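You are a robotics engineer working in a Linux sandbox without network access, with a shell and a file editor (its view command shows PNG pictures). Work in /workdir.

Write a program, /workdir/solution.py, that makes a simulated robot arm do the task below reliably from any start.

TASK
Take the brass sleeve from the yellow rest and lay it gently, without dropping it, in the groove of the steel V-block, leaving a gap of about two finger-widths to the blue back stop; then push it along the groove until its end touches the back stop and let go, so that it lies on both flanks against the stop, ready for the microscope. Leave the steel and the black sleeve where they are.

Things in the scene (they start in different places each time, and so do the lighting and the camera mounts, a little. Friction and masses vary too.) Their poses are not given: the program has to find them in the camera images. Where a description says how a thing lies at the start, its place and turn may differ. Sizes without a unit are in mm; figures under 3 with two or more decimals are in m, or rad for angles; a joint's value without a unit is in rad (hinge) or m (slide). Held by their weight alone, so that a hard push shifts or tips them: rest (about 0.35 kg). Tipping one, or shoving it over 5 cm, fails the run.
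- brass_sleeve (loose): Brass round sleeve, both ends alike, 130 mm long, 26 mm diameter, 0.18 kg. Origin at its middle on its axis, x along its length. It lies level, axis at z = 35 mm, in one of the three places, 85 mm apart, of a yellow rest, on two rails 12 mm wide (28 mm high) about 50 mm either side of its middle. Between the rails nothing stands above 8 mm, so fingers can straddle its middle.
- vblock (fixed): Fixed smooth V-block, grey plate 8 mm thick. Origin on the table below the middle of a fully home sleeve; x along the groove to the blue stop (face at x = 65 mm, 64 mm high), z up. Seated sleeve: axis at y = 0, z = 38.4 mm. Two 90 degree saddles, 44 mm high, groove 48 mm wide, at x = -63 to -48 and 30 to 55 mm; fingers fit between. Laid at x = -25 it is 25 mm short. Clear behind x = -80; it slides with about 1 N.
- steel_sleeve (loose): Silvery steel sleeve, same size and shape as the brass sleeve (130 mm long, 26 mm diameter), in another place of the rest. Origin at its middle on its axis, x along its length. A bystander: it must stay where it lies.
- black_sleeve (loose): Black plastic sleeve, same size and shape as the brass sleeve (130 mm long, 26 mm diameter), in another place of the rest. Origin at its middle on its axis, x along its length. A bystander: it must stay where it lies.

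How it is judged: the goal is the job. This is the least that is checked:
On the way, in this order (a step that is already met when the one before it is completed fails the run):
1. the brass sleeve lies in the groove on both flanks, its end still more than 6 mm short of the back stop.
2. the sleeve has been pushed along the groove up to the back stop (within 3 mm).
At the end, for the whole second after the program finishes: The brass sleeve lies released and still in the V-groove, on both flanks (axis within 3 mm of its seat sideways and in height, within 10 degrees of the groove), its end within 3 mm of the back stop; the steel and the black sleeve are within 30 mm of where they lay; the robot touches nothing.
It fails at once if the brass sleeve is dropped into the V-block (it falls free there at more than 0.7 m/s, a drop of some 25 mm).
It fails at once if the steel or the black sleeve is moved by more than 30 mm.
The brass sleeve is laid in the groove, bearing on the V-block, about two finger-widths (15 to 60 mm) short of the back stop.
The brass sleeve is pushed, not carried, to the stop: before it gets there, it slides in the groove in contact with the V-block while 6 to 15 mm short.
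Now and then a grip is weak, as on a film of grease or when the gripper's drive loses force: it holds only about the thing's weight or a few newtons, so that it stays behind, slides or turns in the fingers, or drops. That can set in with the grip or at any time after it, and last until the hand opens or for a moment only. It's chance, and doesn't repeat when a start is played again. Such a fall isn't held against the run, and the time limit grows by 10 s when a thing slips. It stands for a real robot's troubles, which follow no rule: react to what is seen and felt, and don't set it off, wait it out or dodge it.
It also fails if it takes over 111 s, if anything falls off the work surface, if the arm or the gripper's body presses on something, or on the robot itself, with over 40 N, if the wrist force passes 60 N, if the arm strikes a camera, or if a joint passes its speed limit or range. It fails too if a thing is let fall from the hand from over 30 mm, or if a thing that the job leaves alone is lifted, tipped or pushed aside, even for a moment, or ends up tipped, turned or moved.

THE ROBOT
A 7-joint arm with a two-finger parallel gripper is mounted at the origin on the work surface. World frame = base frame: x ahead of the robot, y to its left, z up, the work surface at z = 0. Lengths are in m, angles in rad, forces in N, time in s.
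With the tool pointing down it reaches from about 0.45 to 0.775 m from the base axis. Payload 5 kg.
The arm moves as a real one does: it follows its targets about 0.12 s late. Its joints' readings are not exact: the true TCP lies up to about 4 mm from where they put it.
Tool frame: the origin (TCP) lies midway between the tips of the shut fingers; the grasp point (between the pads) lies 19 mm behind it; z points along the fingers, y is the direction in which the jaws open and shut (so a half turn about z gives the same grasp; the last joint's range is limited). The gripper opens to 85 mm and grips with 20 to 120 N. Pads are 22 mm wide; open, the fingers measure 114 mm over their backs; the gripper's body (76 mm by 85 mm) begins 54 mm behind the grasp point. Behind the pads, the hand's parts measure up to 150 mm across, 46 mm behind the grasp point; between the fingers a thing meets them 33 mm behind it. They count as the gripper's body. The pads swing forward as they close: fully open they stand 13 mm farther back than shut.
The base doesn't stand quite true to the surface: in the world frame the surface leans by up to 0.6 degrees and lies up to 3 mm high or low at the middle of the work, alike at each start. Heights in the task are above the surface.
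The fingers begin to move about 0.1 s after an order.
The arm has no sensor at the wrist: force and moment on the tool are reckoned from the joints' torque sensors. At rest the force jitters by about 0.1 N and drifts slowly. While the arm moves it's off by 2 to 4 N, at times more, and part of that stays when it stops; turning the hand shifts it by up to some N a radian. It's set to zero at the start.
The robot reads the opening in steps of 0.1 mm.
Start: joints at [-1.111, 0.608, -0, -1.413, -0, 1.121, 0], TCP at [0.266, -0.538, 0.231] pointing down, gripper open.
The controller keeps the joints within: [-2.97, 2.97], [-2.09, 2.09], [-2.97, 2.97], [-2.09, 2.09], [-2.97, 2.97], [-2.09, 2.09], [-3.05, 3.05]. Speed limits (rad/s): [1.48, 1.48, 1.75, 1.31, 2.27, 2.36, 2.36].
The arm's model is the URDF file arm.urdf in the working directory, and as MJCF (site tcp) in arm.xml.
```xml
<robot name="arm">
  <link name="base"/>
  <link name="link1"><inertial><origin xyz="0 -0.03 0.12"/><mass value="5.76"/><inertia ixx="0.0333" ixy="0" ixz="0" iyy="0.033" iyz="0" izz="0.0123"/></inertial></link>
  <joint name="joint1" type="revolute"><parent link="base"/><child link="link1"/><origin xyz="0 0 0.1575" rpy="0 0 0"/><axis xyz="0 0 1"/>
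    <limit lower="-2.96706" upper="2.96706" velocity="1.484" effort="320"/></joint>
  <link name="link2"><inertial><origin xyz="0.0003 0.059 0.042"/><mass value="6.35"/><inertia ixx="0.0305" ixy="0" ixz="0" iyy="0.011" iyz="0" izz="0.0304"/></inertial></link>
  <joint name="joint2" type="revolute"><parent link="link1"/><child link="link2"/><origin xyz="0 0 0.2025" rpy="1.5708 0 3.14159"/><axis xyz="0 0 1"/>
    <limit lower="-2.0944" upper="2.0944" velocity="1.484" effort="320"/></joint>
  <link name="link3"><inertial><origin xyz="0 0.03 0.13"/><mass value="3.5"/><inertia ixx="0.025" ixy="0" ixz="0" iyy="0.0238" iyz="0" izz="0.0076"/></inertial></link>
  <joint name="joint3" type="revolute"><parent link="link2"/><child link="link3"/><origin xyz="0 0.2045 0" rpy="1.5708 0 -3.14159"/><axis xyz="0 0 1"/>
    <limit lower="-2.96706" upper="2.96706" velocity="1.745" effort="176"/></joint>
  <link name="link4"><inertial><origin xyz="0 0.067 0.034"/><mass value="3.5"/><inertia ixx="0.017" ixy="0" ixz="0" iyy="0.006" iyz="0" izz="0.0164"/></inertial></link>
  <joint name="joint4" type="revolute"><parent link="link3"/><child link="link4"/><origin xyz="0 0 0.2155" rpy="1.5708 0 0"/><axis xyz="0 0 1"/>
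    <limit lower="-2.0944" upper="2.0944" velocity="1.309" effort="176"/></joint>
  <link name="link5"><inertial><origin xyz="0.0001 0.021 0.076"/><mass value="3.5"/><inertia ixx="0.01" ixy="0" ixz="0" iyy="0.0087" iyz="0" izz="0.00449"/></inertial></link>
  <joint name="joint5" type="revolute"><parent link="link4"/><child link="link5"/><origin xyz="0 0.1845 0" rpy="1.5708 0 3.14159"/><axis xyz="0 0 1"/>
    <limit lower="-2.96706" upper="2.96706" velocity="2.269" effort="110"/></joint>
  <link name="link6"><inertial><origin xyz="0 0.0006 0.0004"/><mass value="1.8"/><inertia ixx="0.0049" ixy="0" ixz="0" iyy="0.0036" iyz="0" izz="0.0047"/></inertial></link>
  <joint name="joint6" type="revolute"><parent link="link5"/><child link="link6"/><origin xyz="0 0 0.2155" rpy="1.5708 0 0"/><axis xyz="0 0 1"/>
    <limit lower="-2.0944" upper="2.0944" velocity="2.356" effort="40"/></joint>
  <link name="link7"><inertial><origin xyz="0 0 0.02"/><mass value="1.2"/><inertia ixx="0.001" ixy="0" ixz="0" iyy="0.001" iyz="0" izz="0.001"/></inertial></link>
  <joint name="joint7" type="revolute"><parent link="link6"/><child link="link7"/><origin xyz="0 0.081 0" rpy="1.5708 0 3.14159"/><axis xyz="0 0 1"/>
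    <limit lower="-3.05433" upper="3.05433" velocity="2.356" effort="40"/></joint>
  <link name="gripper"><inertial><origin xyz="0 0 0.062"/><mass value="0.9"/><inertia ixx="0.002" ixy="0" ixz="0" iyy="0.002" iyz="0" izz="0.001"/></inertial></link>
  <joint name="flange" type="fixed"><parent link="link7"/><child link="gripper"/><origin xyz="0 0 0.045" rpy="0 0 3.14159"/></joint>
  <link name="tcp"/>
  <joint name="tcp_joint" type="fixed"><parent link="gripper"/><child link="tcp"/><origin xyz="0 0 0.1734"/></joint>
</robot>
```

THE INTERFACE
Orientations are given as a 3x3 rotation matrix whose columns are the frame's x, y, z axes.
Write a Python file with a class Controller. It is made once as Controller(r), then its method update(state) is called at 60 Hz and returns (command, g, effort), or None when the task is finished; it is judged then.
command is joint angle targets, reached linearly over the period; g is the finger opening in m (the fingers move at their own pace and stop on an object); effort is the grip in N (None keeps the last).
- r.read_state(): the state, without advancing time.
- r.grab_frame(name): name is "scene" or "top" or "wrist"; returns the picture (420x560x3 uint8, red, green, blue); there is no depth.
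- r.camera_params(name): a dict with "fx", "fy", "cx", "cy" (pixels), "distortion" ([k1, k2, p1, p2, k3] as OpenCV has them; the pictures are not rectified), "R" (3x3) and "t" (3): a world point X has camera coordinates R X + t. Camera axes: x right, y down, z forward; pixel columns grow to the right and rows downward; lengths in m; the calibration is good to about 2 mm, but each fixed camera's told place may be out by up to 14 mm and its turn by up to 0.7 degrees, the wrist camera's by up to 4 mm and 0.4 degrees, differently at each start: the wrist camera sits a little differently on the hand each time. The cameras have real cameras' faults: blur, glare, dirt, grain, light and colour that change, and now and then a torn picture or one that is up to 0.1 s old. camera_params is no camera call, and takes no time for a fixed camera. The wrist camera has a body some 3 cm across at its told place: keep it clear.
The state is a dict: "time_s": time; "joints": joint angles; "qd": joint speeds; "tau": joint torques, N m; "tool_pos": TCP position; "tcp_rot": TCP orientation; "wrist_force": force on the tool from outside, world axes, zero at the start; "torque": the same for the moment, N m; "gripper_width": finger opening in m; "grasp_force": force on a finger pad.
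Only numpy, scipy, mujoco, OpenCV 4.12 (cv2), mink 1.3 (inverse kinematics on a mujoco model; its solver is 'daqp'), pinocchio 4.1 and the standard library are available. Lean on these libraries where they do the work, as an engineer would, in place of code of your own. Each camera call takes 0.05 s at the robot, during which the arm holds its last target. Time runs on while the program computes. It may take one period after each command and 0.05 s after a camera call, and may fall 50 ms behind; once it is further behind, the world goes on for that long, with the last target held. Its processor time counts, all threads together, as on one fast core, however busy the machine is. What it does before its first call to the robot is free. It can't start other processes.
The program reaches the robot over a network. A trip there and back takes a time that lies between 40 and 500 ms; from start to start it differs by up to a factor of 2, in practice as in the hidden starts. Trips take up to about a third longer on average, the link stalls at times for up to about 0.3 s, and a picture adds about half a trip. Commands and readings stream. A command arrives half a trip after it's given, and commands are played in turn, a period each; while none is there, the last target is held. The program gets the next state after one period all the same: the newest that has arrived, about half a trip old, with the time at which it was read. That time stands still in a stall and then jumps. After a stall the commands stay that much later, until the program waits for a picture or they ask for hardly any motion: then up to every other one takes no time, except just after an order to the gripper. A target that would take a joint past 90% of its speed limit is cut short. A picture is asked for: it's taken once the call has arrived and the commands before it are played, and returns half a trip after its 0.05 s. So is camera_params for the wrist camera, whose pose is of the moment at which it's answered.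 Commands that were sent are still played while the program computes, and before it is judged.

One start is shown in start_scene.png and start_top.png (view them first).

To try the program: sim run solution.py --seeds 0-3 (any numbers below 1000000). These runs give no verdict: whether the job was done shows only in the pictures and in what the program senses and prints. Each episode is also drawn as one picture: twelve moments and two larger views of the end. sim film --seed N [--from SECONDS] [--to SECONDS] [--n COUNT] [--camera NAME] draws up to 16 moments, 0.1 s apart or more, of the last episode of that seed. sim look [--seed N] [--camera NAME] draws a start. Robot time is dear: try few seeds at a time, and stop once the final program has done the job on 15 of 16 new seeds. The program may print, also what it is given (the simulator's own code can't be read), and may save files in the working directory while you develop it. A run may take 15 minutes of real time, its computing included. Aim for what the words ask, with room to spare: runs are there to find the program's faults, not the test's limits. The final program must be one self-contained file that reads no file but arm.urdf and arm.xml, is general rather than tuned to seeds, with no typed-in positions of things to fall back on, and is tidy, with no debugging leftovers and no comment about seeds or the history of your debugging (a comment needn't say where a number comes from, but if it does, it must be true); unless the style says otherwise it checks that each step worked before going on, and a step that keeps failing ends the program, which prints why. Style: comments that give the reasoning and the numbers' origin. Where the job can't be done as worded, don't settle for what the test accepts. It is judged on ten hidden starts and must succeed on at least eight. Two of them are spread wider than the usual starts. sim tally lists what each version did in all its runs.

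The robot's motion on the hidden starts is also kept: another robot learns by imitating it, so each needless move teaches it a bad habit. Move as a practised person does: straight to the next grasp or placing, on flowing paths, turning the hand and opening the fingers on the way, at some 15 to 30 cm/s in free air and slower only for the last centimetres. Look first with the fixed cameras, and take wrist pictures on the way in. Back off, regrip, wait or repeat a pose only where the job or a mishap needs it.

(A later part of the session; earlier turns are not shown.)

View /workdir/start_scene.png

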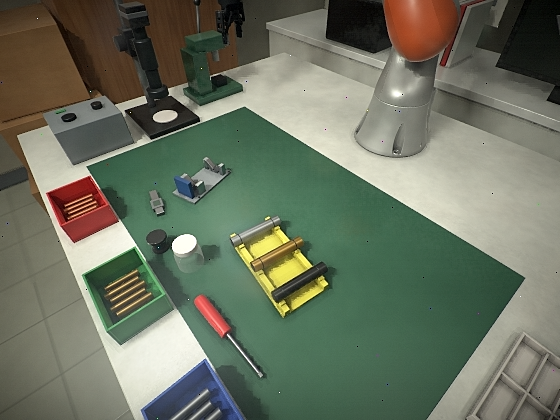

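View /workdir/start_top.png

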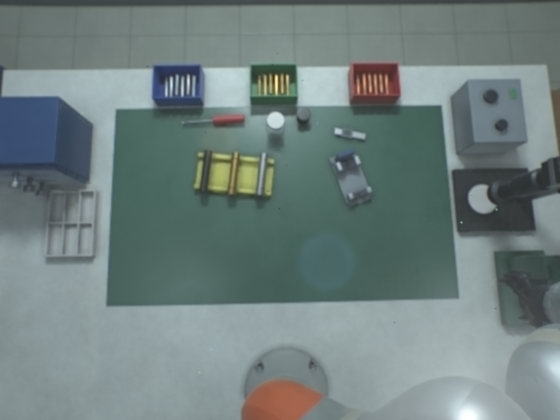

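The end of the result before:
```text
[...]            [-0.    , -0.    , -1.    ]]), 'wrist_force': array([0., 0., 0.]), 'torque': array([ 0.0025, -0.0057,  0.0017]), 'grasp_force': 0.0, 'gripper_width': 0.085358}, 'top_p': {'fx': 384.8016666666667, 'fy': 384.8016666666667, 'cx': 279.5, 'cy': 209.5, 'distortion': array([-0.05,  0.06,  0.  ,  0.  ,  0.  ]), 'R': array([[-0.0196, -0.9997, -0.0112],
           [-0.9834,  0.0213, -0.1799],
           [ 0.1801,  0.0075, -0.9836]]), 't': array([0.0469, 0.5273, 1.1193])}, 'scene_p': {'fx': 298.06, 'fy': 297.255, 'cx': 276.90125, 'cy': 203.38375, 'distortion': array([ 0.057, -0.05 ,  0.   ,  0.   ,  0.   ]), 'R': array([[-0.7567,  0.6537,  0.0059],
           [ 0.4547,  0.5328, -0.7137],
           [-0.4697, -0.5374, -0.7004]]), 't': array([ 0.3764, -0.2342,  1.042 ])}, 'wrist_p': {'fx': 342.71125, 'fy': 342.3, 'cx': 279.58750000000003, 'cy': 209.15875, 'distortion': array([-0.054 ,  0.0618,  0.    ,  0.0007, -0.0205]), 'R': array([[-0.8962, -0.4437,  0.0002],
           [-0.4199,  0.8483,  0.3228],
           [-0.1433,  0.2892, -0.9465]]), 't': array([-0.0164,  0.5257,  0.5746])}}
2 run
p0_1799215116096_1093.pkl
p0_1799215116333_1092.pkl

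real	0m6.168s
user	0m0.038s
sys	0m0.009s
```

```bash
cd /workdir; cat > dev/v0.py <<'E'
import pickle,glob,numpy as np,cv2
np.set_printoptions(precision=5,suppress=True)
rows=[]
for f in sorted(glob.glob('data/p0_*')):
    d=pickle.load(open(f,'rb'))
    p=d['wrist_p'];s=d['state']
    C=-p['R'].T@p['t']
    print(s['tcp_rot'].T@(C-s['tool_pos']));print(s['tcp_rot'].T@p['R'].T)
    for n in['top','scene']: print(n,-d[n+'_p']['R'].T@d[n+'_p']['t'])
    rows.append(np.hstack([d['top'],d['wrist']]))
cv2.imwrite('pics/a.png',np.vstack(rows)[...,::-1])
E
python dev/v0.py
```

View /workdir/pics/a.png

```text
[ 0.08297  0.01641 -0.14284]
[[-0.00012 -0.94649 -0.32273]
 [ 1.      -0.00017  0.00013]
 [-0.00018 -0.32273  0.94649]]
top [0.31789 0.02726 1.19633]
scene [0.88077 0.43872 0.56042]
[ 0.08296  0.01641 -0.14282]
[[-0.00011 -0.94648 -0.32277]
 [ 1.      -0.00016  0.00014]
 [-0.00019 -0.32277  0.94648]]
top [0.34533 0.01369 1.18168]
scene [0.87438 0.45773 0.60647]
```

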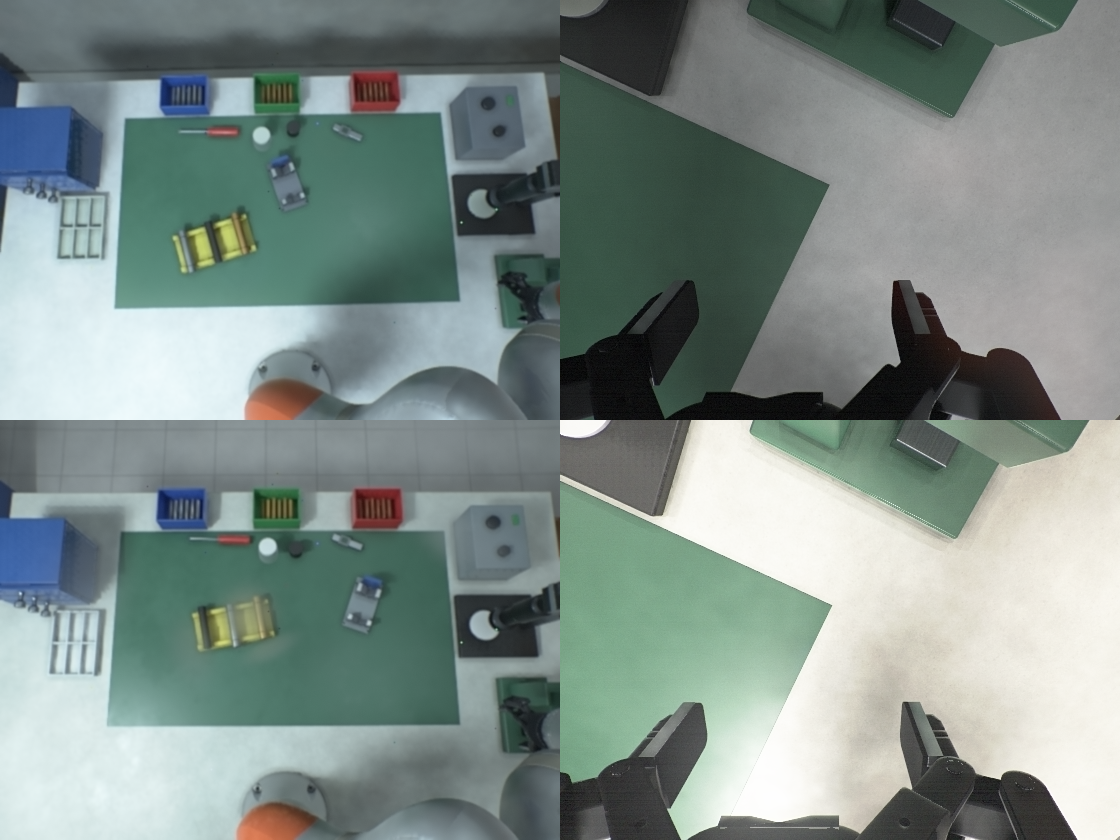

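```bash
cd /workdir; rm pics/look_*; for s in $(seq 2 21); do sim look --seed $s --camera top; done | tail -2; python - <<'E'
import cv2,glob,numpy as np,re
fs=sorted(glob.glob('pics/look_*'),key=lambda f:int(re.findall(r'\d+',f)[0]))
ims=[cv2.imread(f)[60:320,100:480] for f in fs]
print(fs,ims[0].shape)
cv2.imwrite('pics/a.png',np.vstack([np.hstack(ims[i:i+4]) for i in range(0,20,4)]))
E
```

View /workdir/pics/a.png

```text
picture: /workdir/pics/look_22.png
picture: /workdir/pics/look_23.png
['pics/look_4.png', 'pics/look_5.png', 'pics/look_6.png', 'pics/look_7.png', 'pics/look_8.png', 'pics/look_9.png', 'pics/look_10.png', 'pics/look_11.png', 'pics/look_12.png', 'pics/look_13.png', 'pics/look_14.png', 'pics/look_15.png', 'pics/look_16.png', 'pics/look_17.png', 'pics/look_18.png', 'pics/look_19.png', 'pics/look_20.png', 'pics/look_21.png', 'pics/look_22.png', 'pics/look_23.png'] (260, 380, 3)
```

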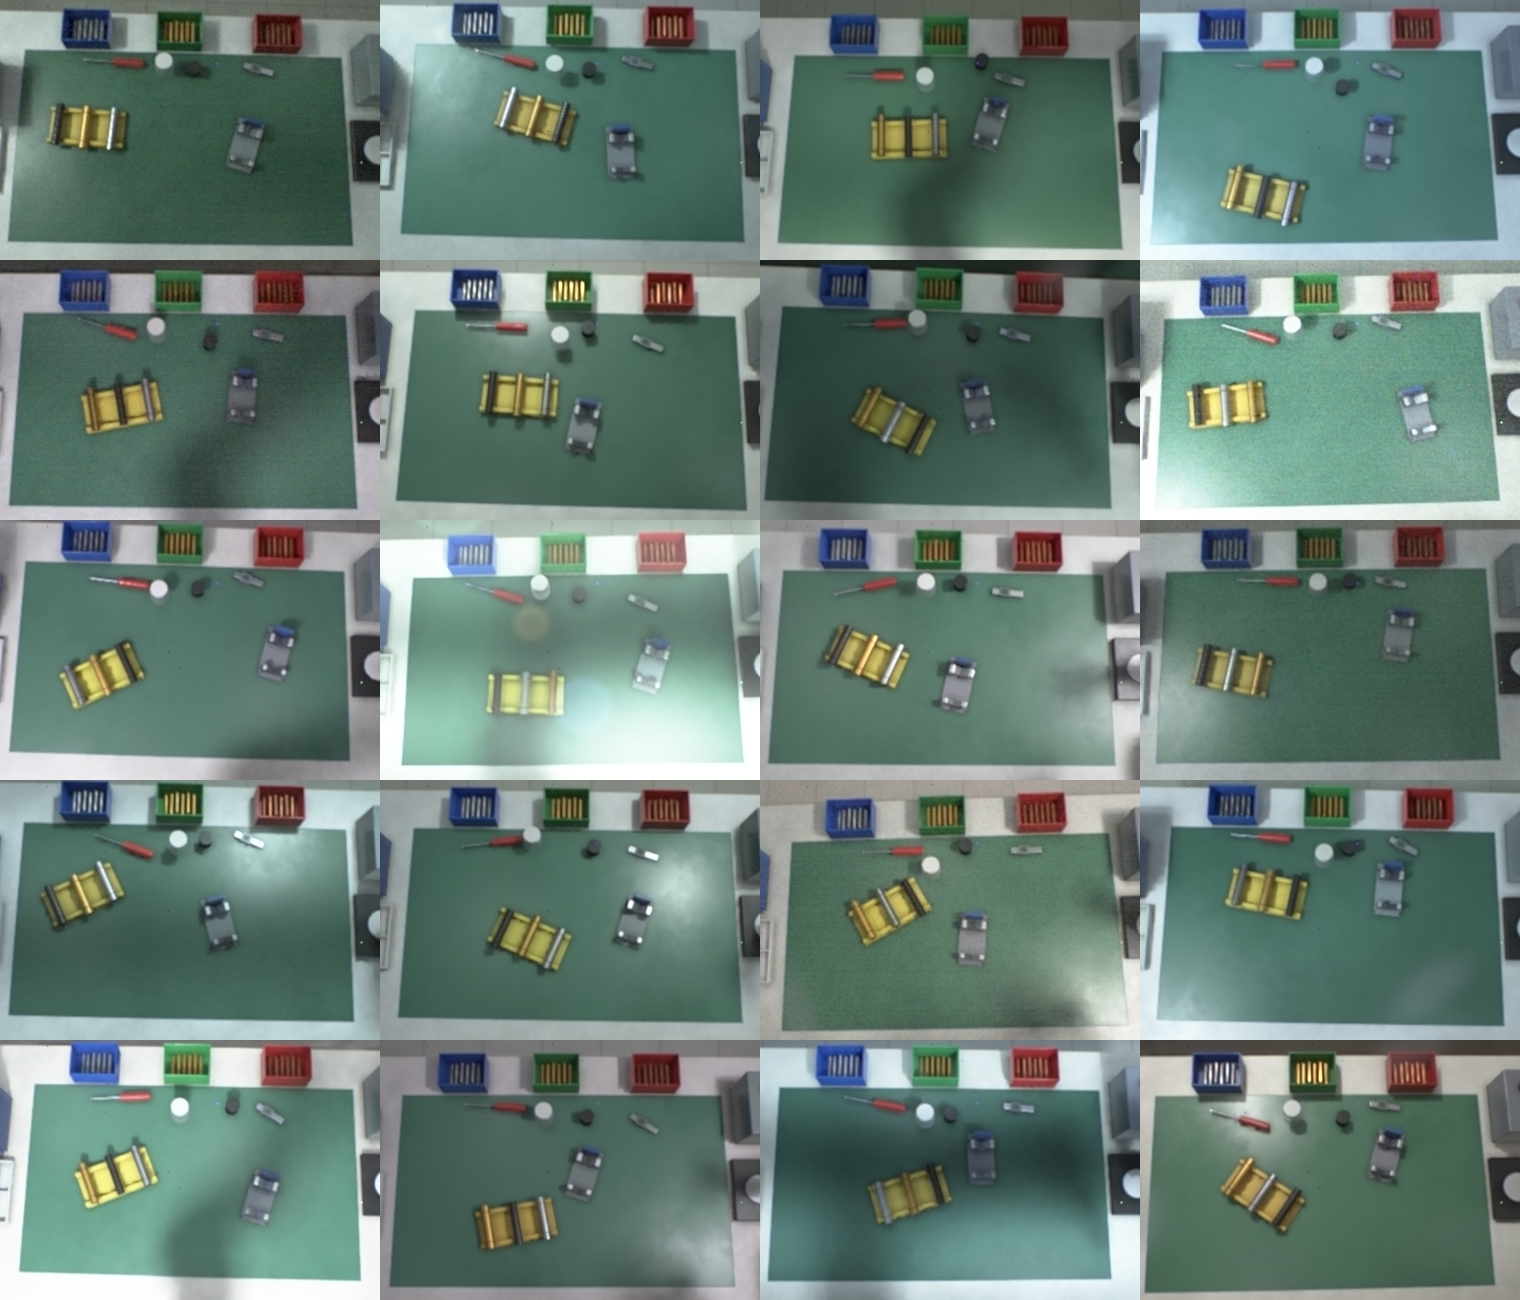

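```bash
cd /workdir; cat > dev/base.py <<'E'
import numpy as np, mujoco, mink, cv2, pickle, time
from scipy.spatial.transform import Rotation as Rot
def down(yaw):
    c,s=np.cos(yaw),np.sin(yaw); return np.array([[c,s,0],[s,-c,0],[0,0,-1.]])
class Base:
    def __init__(s,r):
        s.r=r; s.m=mujoco.MjModel.from_xml_path('arm.xml'); s.c=mink.Configuration(s.m)
        s.ft=mink.FrameTask('tcp','site',1.,0.3); s.pt=mink.PostureTask(s.m,[0,0,0.05,0,0,0,0]); s.pt.set_target(np.zeros(7))
        s.st=r.read_state(); s.q=s.st['joints'].copy(); s.c.update(s.q)
        s.p=s.st['tool_pos'].copy(); R=s.st['tcp_rot']; s.yaw=np.arctan2(R[1,0],R[0,0]); s.g=0.085; s.e=40
        s.log=[]; s.pics=[]; s.gen=s.run()
    def ik(s):
        s.ft.set_target(mink.SE3.from_rotation_and_translation(mink.SO3.from_matrix(down(s.yaw)),s.p))
        for i in range(2): s.c.integrate_inplace(mink.solve_ik(s.c,[s.ft,s.pt],1.,'daqp',1e-8),1.)
        s.q=s.c.q.copy()
    def move(s,p,yaw,T):
        p0,y0=s.p.copy(),s.yaw; n=int(T*60)
        for i in range(1,n+1):
            u=i/n;u=u**3*(10-15*u+6*u*u); s.p=p0+(np.array(p)-p0)*u; s.yaw=y0+(yaw-y0)*u; s.ik(); yield
    def wait(s,T):
        for i in range(int(T*60)): yield
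    def pic(s,n='wrist',tag=''):
        im=s.r.grab_frame(n); st=s.r.read_state(); p=s.r.camera_params(n)
        s.pics.append(dict(im=im,st=st,st2=s.r.read_state(),p=p,n=n,tag=tag,cmd=s.p.copy(),yaw=s.yaw))
    def update(s,st):
        s.st=st
        try: next(s.gen)
        except StopIteration:
            pickle.dump(dict(log=s.log,pics=s.pics),open('data/%s.pkl'%s.name,'wb')); return None
        s.log.append((st,s.p.copy(),s.g)); return s.q,s.g,s.e
E
python - <<'E'
import pickle,glob,numpy as np,cv2
d=pickle.load(open(sorted(glob.glob('data/p0_*'))[1],'rb'));p=d['top_p']
def bp(u,v,z):
    K=np.array([[p['fx'],0,p['cx']],[0,p['fy'],p['cy']],[0,0,1]])
    x=cv2.undistortPoints(np.array([[[u,v]]],float),K,p['distortion'])[0,0];C=-p['R'].T@p['t'];r=p['R'].T@np.r_[x,1];return C+r*(z-C[2])/r[2]
print(bp(363,184,.01),bp(370,162,.05),bp(356,208,.01),bp(234,202,.03),bp(264,197,.035),bp(204,207,.035))
E
cat dev/base.py > dev/probe1.py; cat >> dev/probe1.py <<'E'
class Controller(Base):
    name='p1'
    def run(s):
        s.pic('top');s.pic('scene')
        V=np.array([0.575,-0.225,0]); Rr=np.array([0.53,0.14,0])
        yield from s.move(V+[-.02,0,.15],-0.3,2.0); yield from s.wait(.3); s.pic()
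        yield from s.move(V+[-.02,0,.09],-0.3,.7); yield from s.wait(.3); s.pic()
        yield from s.move(V+[0,0,.11],1.2,1.6); yield from s.wait(.3); s.pic()
        yield from s.move(V+[0.02,0.07,.11],-1.6,3.2); yield from s.wait(.3); s.pic()
        yield from s.move(Rr+[0,0,.15],0.15,2.5); yield from s.wait(.3); s.pic()
        s.g=0.05
        yield from s.move(Rr+[0,-.08,.11],0.15,1); yield from s.wait(.3); s.pic()
        s.g=0.0
        yield from s.move(Rr+[0,0,.12],1.5,1.6); yield from s.wait(.3); s.pic()
        yield from s.move([.55,-.08,.012],0,2.5); yield from s.wait(1); s.pic()
        f0=s.st['wrist_force'].copy()
        while s.st['wrist_force'][2]-f0[2]<8 and s.p[2]>-.012:
            s.p=s.p-[0,0,.002/60]; s.ik(); yield
        yield from s.wait(1)
        yield from s.move(s.p+[0,0,.02],0,1); yield from s.wait(.7)
E
```

```text
[ 0.62637733 -0.251121    0.01      ] [ 0.68565128 -0.26718038  0.05      ] [ 0.55031721 -0.22546573  0.01      ] [0.57025927 0.1500901  0.03      ] [0.58356764 0.05827061 0.035     ] [0.55505103 0.24055364 0.035     ]
```

```bash
cd /workdir; sed -i 's/\[0.575,-0.225,0\]/[0.622,-0.25,0]/; s/\[0.53,0.14,0\]/[0.57,0.15,0]/; s/0.15,2.5/0.15,2.5/' dev/probe1.py; sim run dev/probe1.py --seeds 0; python - <<'E'
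import pickle,numpy as np,cv2
np.set_printoptions(precision=4,suppress=True,linewidth=200)
d=pickle.load(open('data/p1.pkl','rb'))
ims=[x['im'] for x in d['pics'][2:]]
for i,x in enumerate(d['pics'][2:]):
    cv2.imwrite('pics/w%d.png'%i,cv2.resize(x['im'][...,::-1],None,fx=2.5,fy=2.5,interpolation=cv2.INTER_CUBIC))
    p=x['p'];s=x['st2'];C=-p['R'].T@p['t']
    print(s['tcp_rot'].T@(C-s['tool_pos']),s['tool_pos']-x['cmd'],s['wrist_force'],x['st']['time_s'],s['time_s'])
cv2.imwrite('pics/a.png',np.vstack([np.hstack(ims[i:i+2]) for i in range(0,8,2)])[...,::-1])
for st,p,g in d['log'][-700::10]: print(st['time_s'],p*1000,st['tool_pos']*1000,st['wrist_force'])
E
```

View /workdir/pics/a.png

```text
seed 0: ran (42.43 s)
  peaks (forces smoothed over 0.04 s; joint_speed as a share of its limit): {'wrist_N': 58.99, 'joint_speed': 0.72}
seed 0 drawn, picture: /workdir/pics/film_3_0.png
1 run
[ 0.083   0.0164 -0.1428] [ 0.  0. -0.] [-4.1306  0.2695 -0.5396] 4.5917 5.15
[ 0.083   0.0164 -0.1428] [ 0. -0.  0.] [-4.2665  0.0332  0.089 ] 7.0417 7.5667
[ 0.083   0.0164 -0.1428] [0. 0. 0.] [-5.2055 -7.4446  0.3111] 10.375 10.8917
[ 0.083   0.0164 -0.1428] [-0.  0. -0.] [ 1.4499 -1.0847 -1.2639] 15.1917 15.7917
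[ 0.083   0.0164 -0.1428] [ 0. -0.  0.] [-3.8598 -3.2776 -0.6423] 19.3917 19.95
[ 0.083   0.0164 -0.1428] [ 0. -0.  0.] [-4.6974 -0.9558 -1.479 ] 22.0333 22.6083
[ 0.083   0.0164 -0.1428] [ 0. -0.  0.] [-3.857  -7.9698 -0.9628] 25.3833 25.925
[ 0.083   0.0164 -0.1428] [ 0. -0.  0.] [-4.6057 -1.3911 -0.5217] 30.15 30.7833
27.5167 [554.6003 -27.0962  36.8418] [566.4021 108.1261 100.2658] [-4.3786 -4.1358  1.157 ]
27.6917 [552.753 -48.341  26.866] [564.4945  85.2817  89.5851] [-5.4327 -5.1367 -0.4686]
27.8333 [551.3735 -64.2053  19.4166] [562.5477  62.7172  79.0038] [-5.6109 -3.0651 -0.554 ]
28.05 [550.5003 -74.2463  14.7017] [559.3383  25.8327  61.6927] [-5.3675 -3.3883 -1.3643]
28.2083 [550.0905 -78.9592  12.4887] [557.0927  -0.6823  49.2866] [-6.4278 -2.5396  0.0165]
28.3417 [550.0005 -79.9947  12.0025] [555.1945 -21.316   39.5632] [-4.5052 -2.3104 -0.9006]
28.4167 [550. -80.  12.] [554.2649 -31.9053  34.5986] [-6.2784 -2.5556 -0.5375]
28.7 [550. -80.  12.] [551.5    -62.7848  20.0987] [-5.1239 -1.4748 -0.1698]
28.875 [550. -80.  12.] [550.5336 -73.6841  14.9825] [-5.6108 -1.7522  0.2927]
29.05 [550. -80.  12.] [550.1467 -78.2143  12.8437] [-4.7305 -1.2581 -0.9858]
29.1333 [550. -80.  12.] [550.0555 -79.2705  12.3447] [-4.7686 -1.8064  0.1689]
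29.375 [550. -80.  12.] [549.991  -79.995   12.0037] [-4.8282 -1.5162 -0.5901]
30.85 [550.     -80.      11.7333] [550.0049 -80.001   12.0038] [-4.5625 -1.4543 -0.5834]
31.0583 [550.  -80.   11.4] [549.9979 -80.0023  11.9997] [-4.6674 -1.5064 -0.5656]
31.1917 [550.     -80.      11.0667] [550.0026 -80.0004  12.0055] [-4.5858 -1.5013 -0.601 ]
31.3917 [550.     -80.      10.7333] [550.0106 -80.0057  11.9778] [-4.5713 -1.398  -0.4755]
31.5417 [550.  -80.   10.4] [550.0048 -80.0019  11.7439] [-4.7468 -1.3885 -0.348 ]
31.7083 [550.     -80.      10.0667] [549.9876 -79.9988  11.4207] [-4.7203 -1.3602 -0.2906]
31.8167 [550.     -80.       9.7333] [550.0029 -79.9935  11.2125] [-4.7681 -1.4606  0.1066]
32.0583 [550.  -80.    9.4] [550.0044 -80.0037  10.6954] [-4.3868 -1.2372  0.1454]
32.2333 [550.     -80.       9.0667] [549.9979 -79.9941  10.4291] [-4.5227 -1.3916  0.0828]
32.4 [550.     -80.       8.7333] [550.0125 -80.0087  10.2326] [-4.4303 -1.0149  0.1217]
32.55 [550.  -80.    8.4] [549.9968 -80.0024   9.8059] [-4.6387 -1.5774 -0.3988]
32.6917 [550.     -80.       8.0667] [549.9982 -80.0075   9.4892] [-4.8703 -1.8592  0.15  ]
32.85 [550.     -80.       7.7333] [550.0062 -79.9935   9.181 ] [-5.5618 -1.6514  0.5778]
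33.0417 [550.  -80.    7.4] [550.0016 -79.9944   8.7385] [-5.6149 -1.4332  0.8113]
33.2167 [550.     -80.       7.0667] [550.0106 -79.995    8.4008] [-5.194  -1.42    0.9791]
33.4 [550.     -80.       6.7333] [550.0007 -79.9988   8.0954] [-4.7984 -1.0753  0.9793]
33.525 [550.  -80.    6.4] [550.0039 -79.9995   7.8586] [-5.1267 -0.8684  0.5986]
33.6667 [550.     -80.       6.0667] [550.0052 -80.0018   7.5314] [-4.8927 -1.2192  0.2336]
33.8833 [550.     -80.       5.7333] [550.0001 -80.0018   7.0539] [-5.0841 -1.2306  0.6472]
34.0333 [550.  -80.    5.4] [550.0044 -80.0031   6.7795] [-5.1738 -1.4466  0.4072]
34.2083 [550.     -80.       5.0667] [550.0017 -79.9998   6.3946] [-5.1054 -1.3126  0.3602]
34.3167 [550.     -80.       4.7333] [550.0035 -80.0027   6.182 ] [-4.7498 -1.3478  0.1699]
34.5583 [550.  -80.    4.4] [550.0055 -80.0047   5.7117] [-4.7713 -1.5779  0.7808]
34.7167 [550.     -80.       4.0667] [549.9908 -80.0082   5.3863] [-4.5544 -1.1427  1.2334]
34.8417 [550.     -80.       3.7333] [550.0054 -80.0028   5.1207] [-4.6339 -1.5487  1.0416]
35.0333 [550.  -80.    3.4] [550.006  -79.9994   4.7595] [-4.4651 -1.1628  0.4422]
35.2333 [550.     -80.       3.0667] [550.0032 -79.9952   4.3563] [-4.3771 -1.3033  0.2309]
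35.3833 [550.     -80.       2.7333] [550.0038 -80.0052   4.1387] [-4.4758 -1.5945  0.2233]
35.5583 [550.  -80.    2.4] [550.0033 -80.0076   3.7899] [-4.7699 -2.0074  0.0654]
35.7333 [550.     -80.       2.0667] [550.0066 -80.0018   3.4454] [-4.9935 -1.7604  0.3111]
35.9 [550.     -80.       1.7333] [550.0078 -79.998    3.0796] [-5.6631 -2.1013  0.5687]
36.0583 [550.  -80.    1.4] [550.0027 -80.0072   2.709 ] [-5.1123 -1.914   0.9693]
36.225 [550.     -80.       1.0667] [550.0051 -80.0064   2.4146] [-4.4249 -1.5734  1.0564]
36.3917 [550.     -80.       0.7333] [550.0014 -80.0078   2.0518] [-5.0805 -1.7654  0.5077]
36.5667 [550.  -80.    0.4] [550.0007 -80.0061   1.6806] [-5.1561 -1.3047  0.5684]
36.7333 [550.     -80.       0.0667] [550.007  -80.0072   1.3791] [-5.6719 -1.1354  0.245 ]
36.9 [550.     -80.      -0.2667] [550.0125 -79.9991   1.117 ] [-5.0221 -1.1216  0.7852]
37.0583 [550.  -80.   -0.6] [550.0053 -79.9981   0.7301] [-4.9082 -1.2649  0.0032]
37.2333 [550.     -80.      -0.9333] [550.0027 -79.992    0.3593] [-4.8635 -1.78    0.6986]
37.4 [550.     -80.      -1.2667] [550.0054 -80.0046   0.0428] [-4.6416 -2.0725  0.7321]
37.5083 [550.  -80.   -1.6] [549.9945 -79.9945  -0.15  ] [-4.5232 -2.2919  0.707 ]
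37.725 [550.     -80.      -1.9333] [550.0003 -80.0009  -0.589 ] [-4.877  -2.6185  0.8087]
37.875 [550.     -80.      -2.1667] [550.0209 -80.0024  -0.7318] [-7.6981 -2.1801 11.7375]
38.0417 [550.     -80.      -2.1667] [550.0457 -80.0053  -0.8191] [-11.5251  -1.3512  25.3776]
38.225 [550.     -80.      -2.1667] [550.0637 -80.015   -0.9219] [-15.3699  -1.2538  39.7135]
38.4 [550.     -80.      -2.1667] [550.0829 -80.0174  -0.9938] [-17.9492  -0.829   49.9962]
38.5417 [550.     -80.      -2.1667] [550.0997 -80.0231  -1.034 ] [-19.8189  -0.4034  56.9162]
38.7167 [550.     -80.      -2.1667] [550.1056 -80.0203  -1.037 ] [-20.1493  -0.2461  57.5631]
38.9 [550.     -80.      -2.1435] [550.1035 -80.0219  -1.0344] [-20.0798  -0.3564  57.4867]
39.0667 [550.     -80.      -0.7362] [550.0941 -80.0197  -1.0426] [-20.1138  -0.2742  57.5032]
39.2167 [550.     -80.       3.6145] [550.1039 -80.0328  -1.0299] [-20.2252  -0.1916  57.4674]
39.3917 [550.     -80.       9.6959] [550.1024 -80.0245  -1.0325] [-20.1867  -0.0711  57.4437]
39.5583 [550.     -80.      14.9985] [550.0578 -80.0034  -1.0035] [-19.0301  -0.1728  52.2634]
39.675 [550.     -80.      17.5687] [550.012  -80.0038  -0.7226] [-9.2626 -1.3451 12.4886]
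39.8583 [550.     -80.      17.8333] [549.9733 -79.99     2.5539] [-5.1048 -0.1758 -0.1951]
40.0667 [550.     -80.      17.8333] [550.0094 -79.9987   9.7936] [-5.2954 -1.1912 -2.1481]
40.2083 [550.     -80.      17.8333] [550.0434 -80.0055  13.4238] [-4.5477 -1.2859 -0.9039]
40.4 [550.     -80.      17.8333] [550.0282 -79.9993  16.8892] [-4.7427 -0.9199 -0.0371]
```

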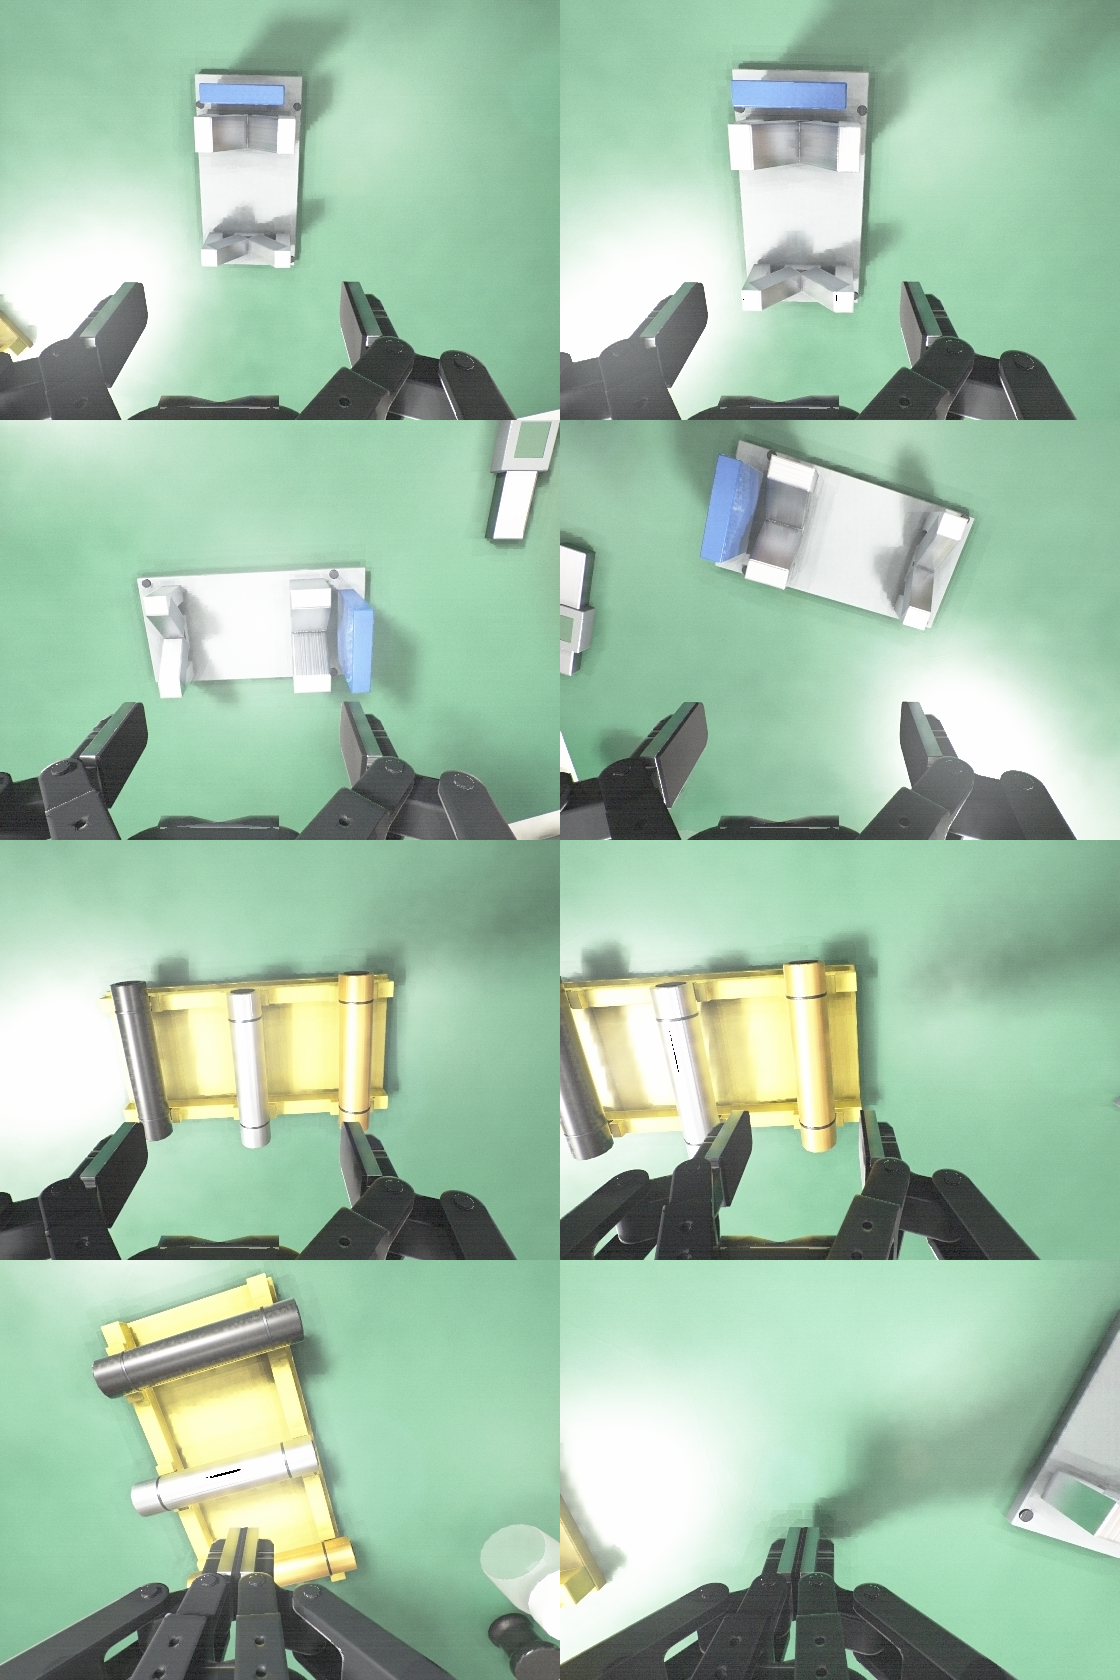

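View /workdir/pics/w1.png

View /workdir/pics/w2.png

View /workdir/pics/w5.png

View /workdir/pics/w6.png

View /workdir/pics/film_3_0.png

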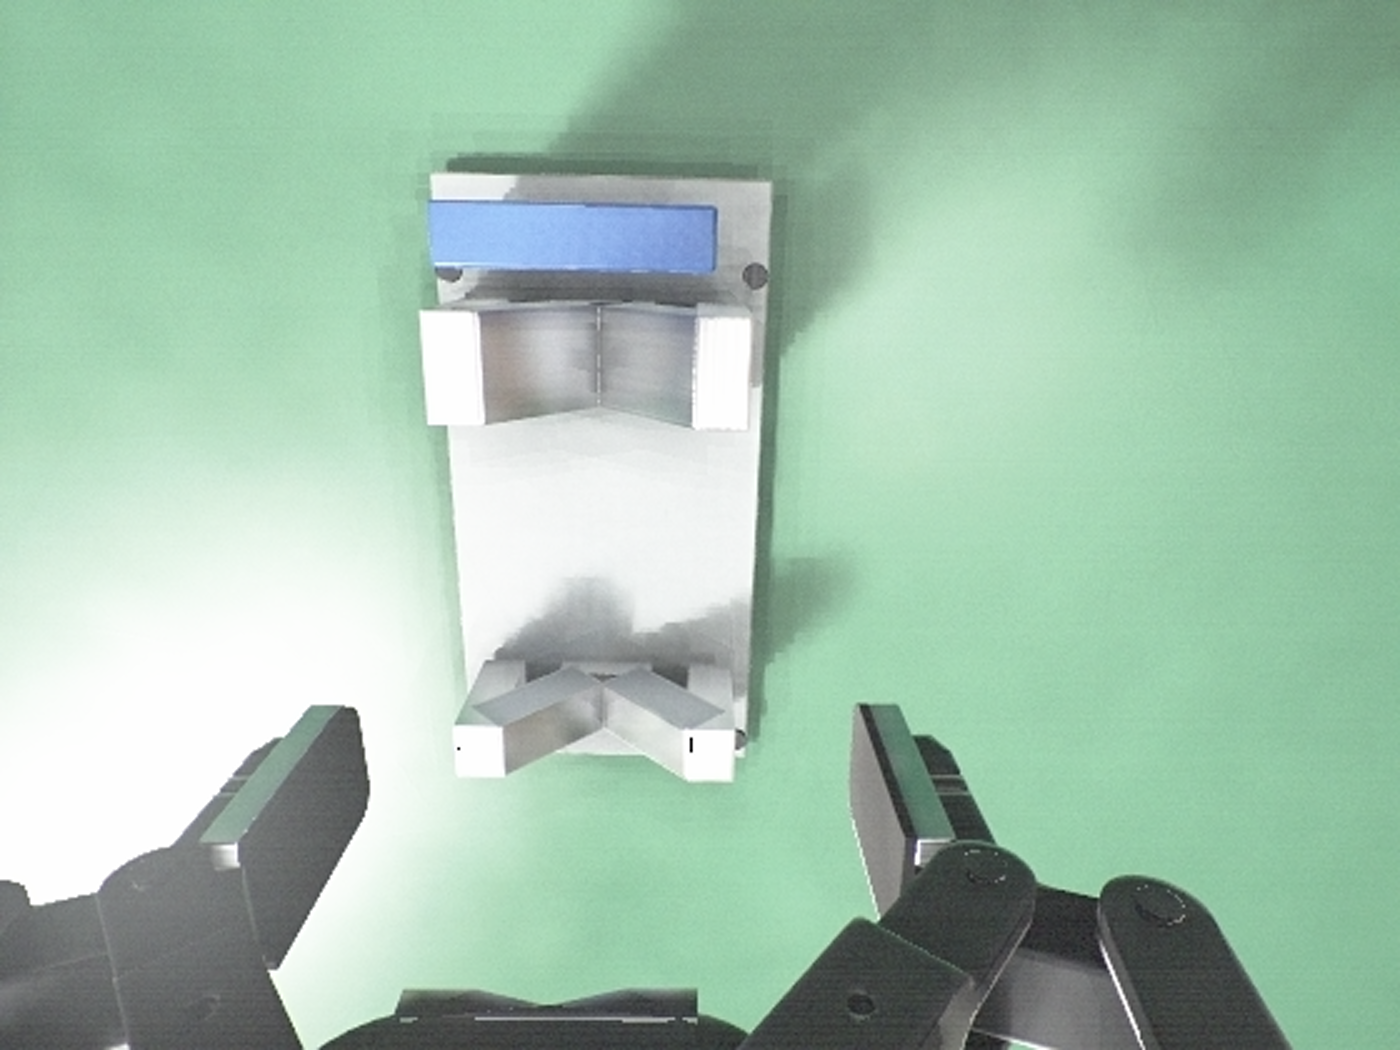

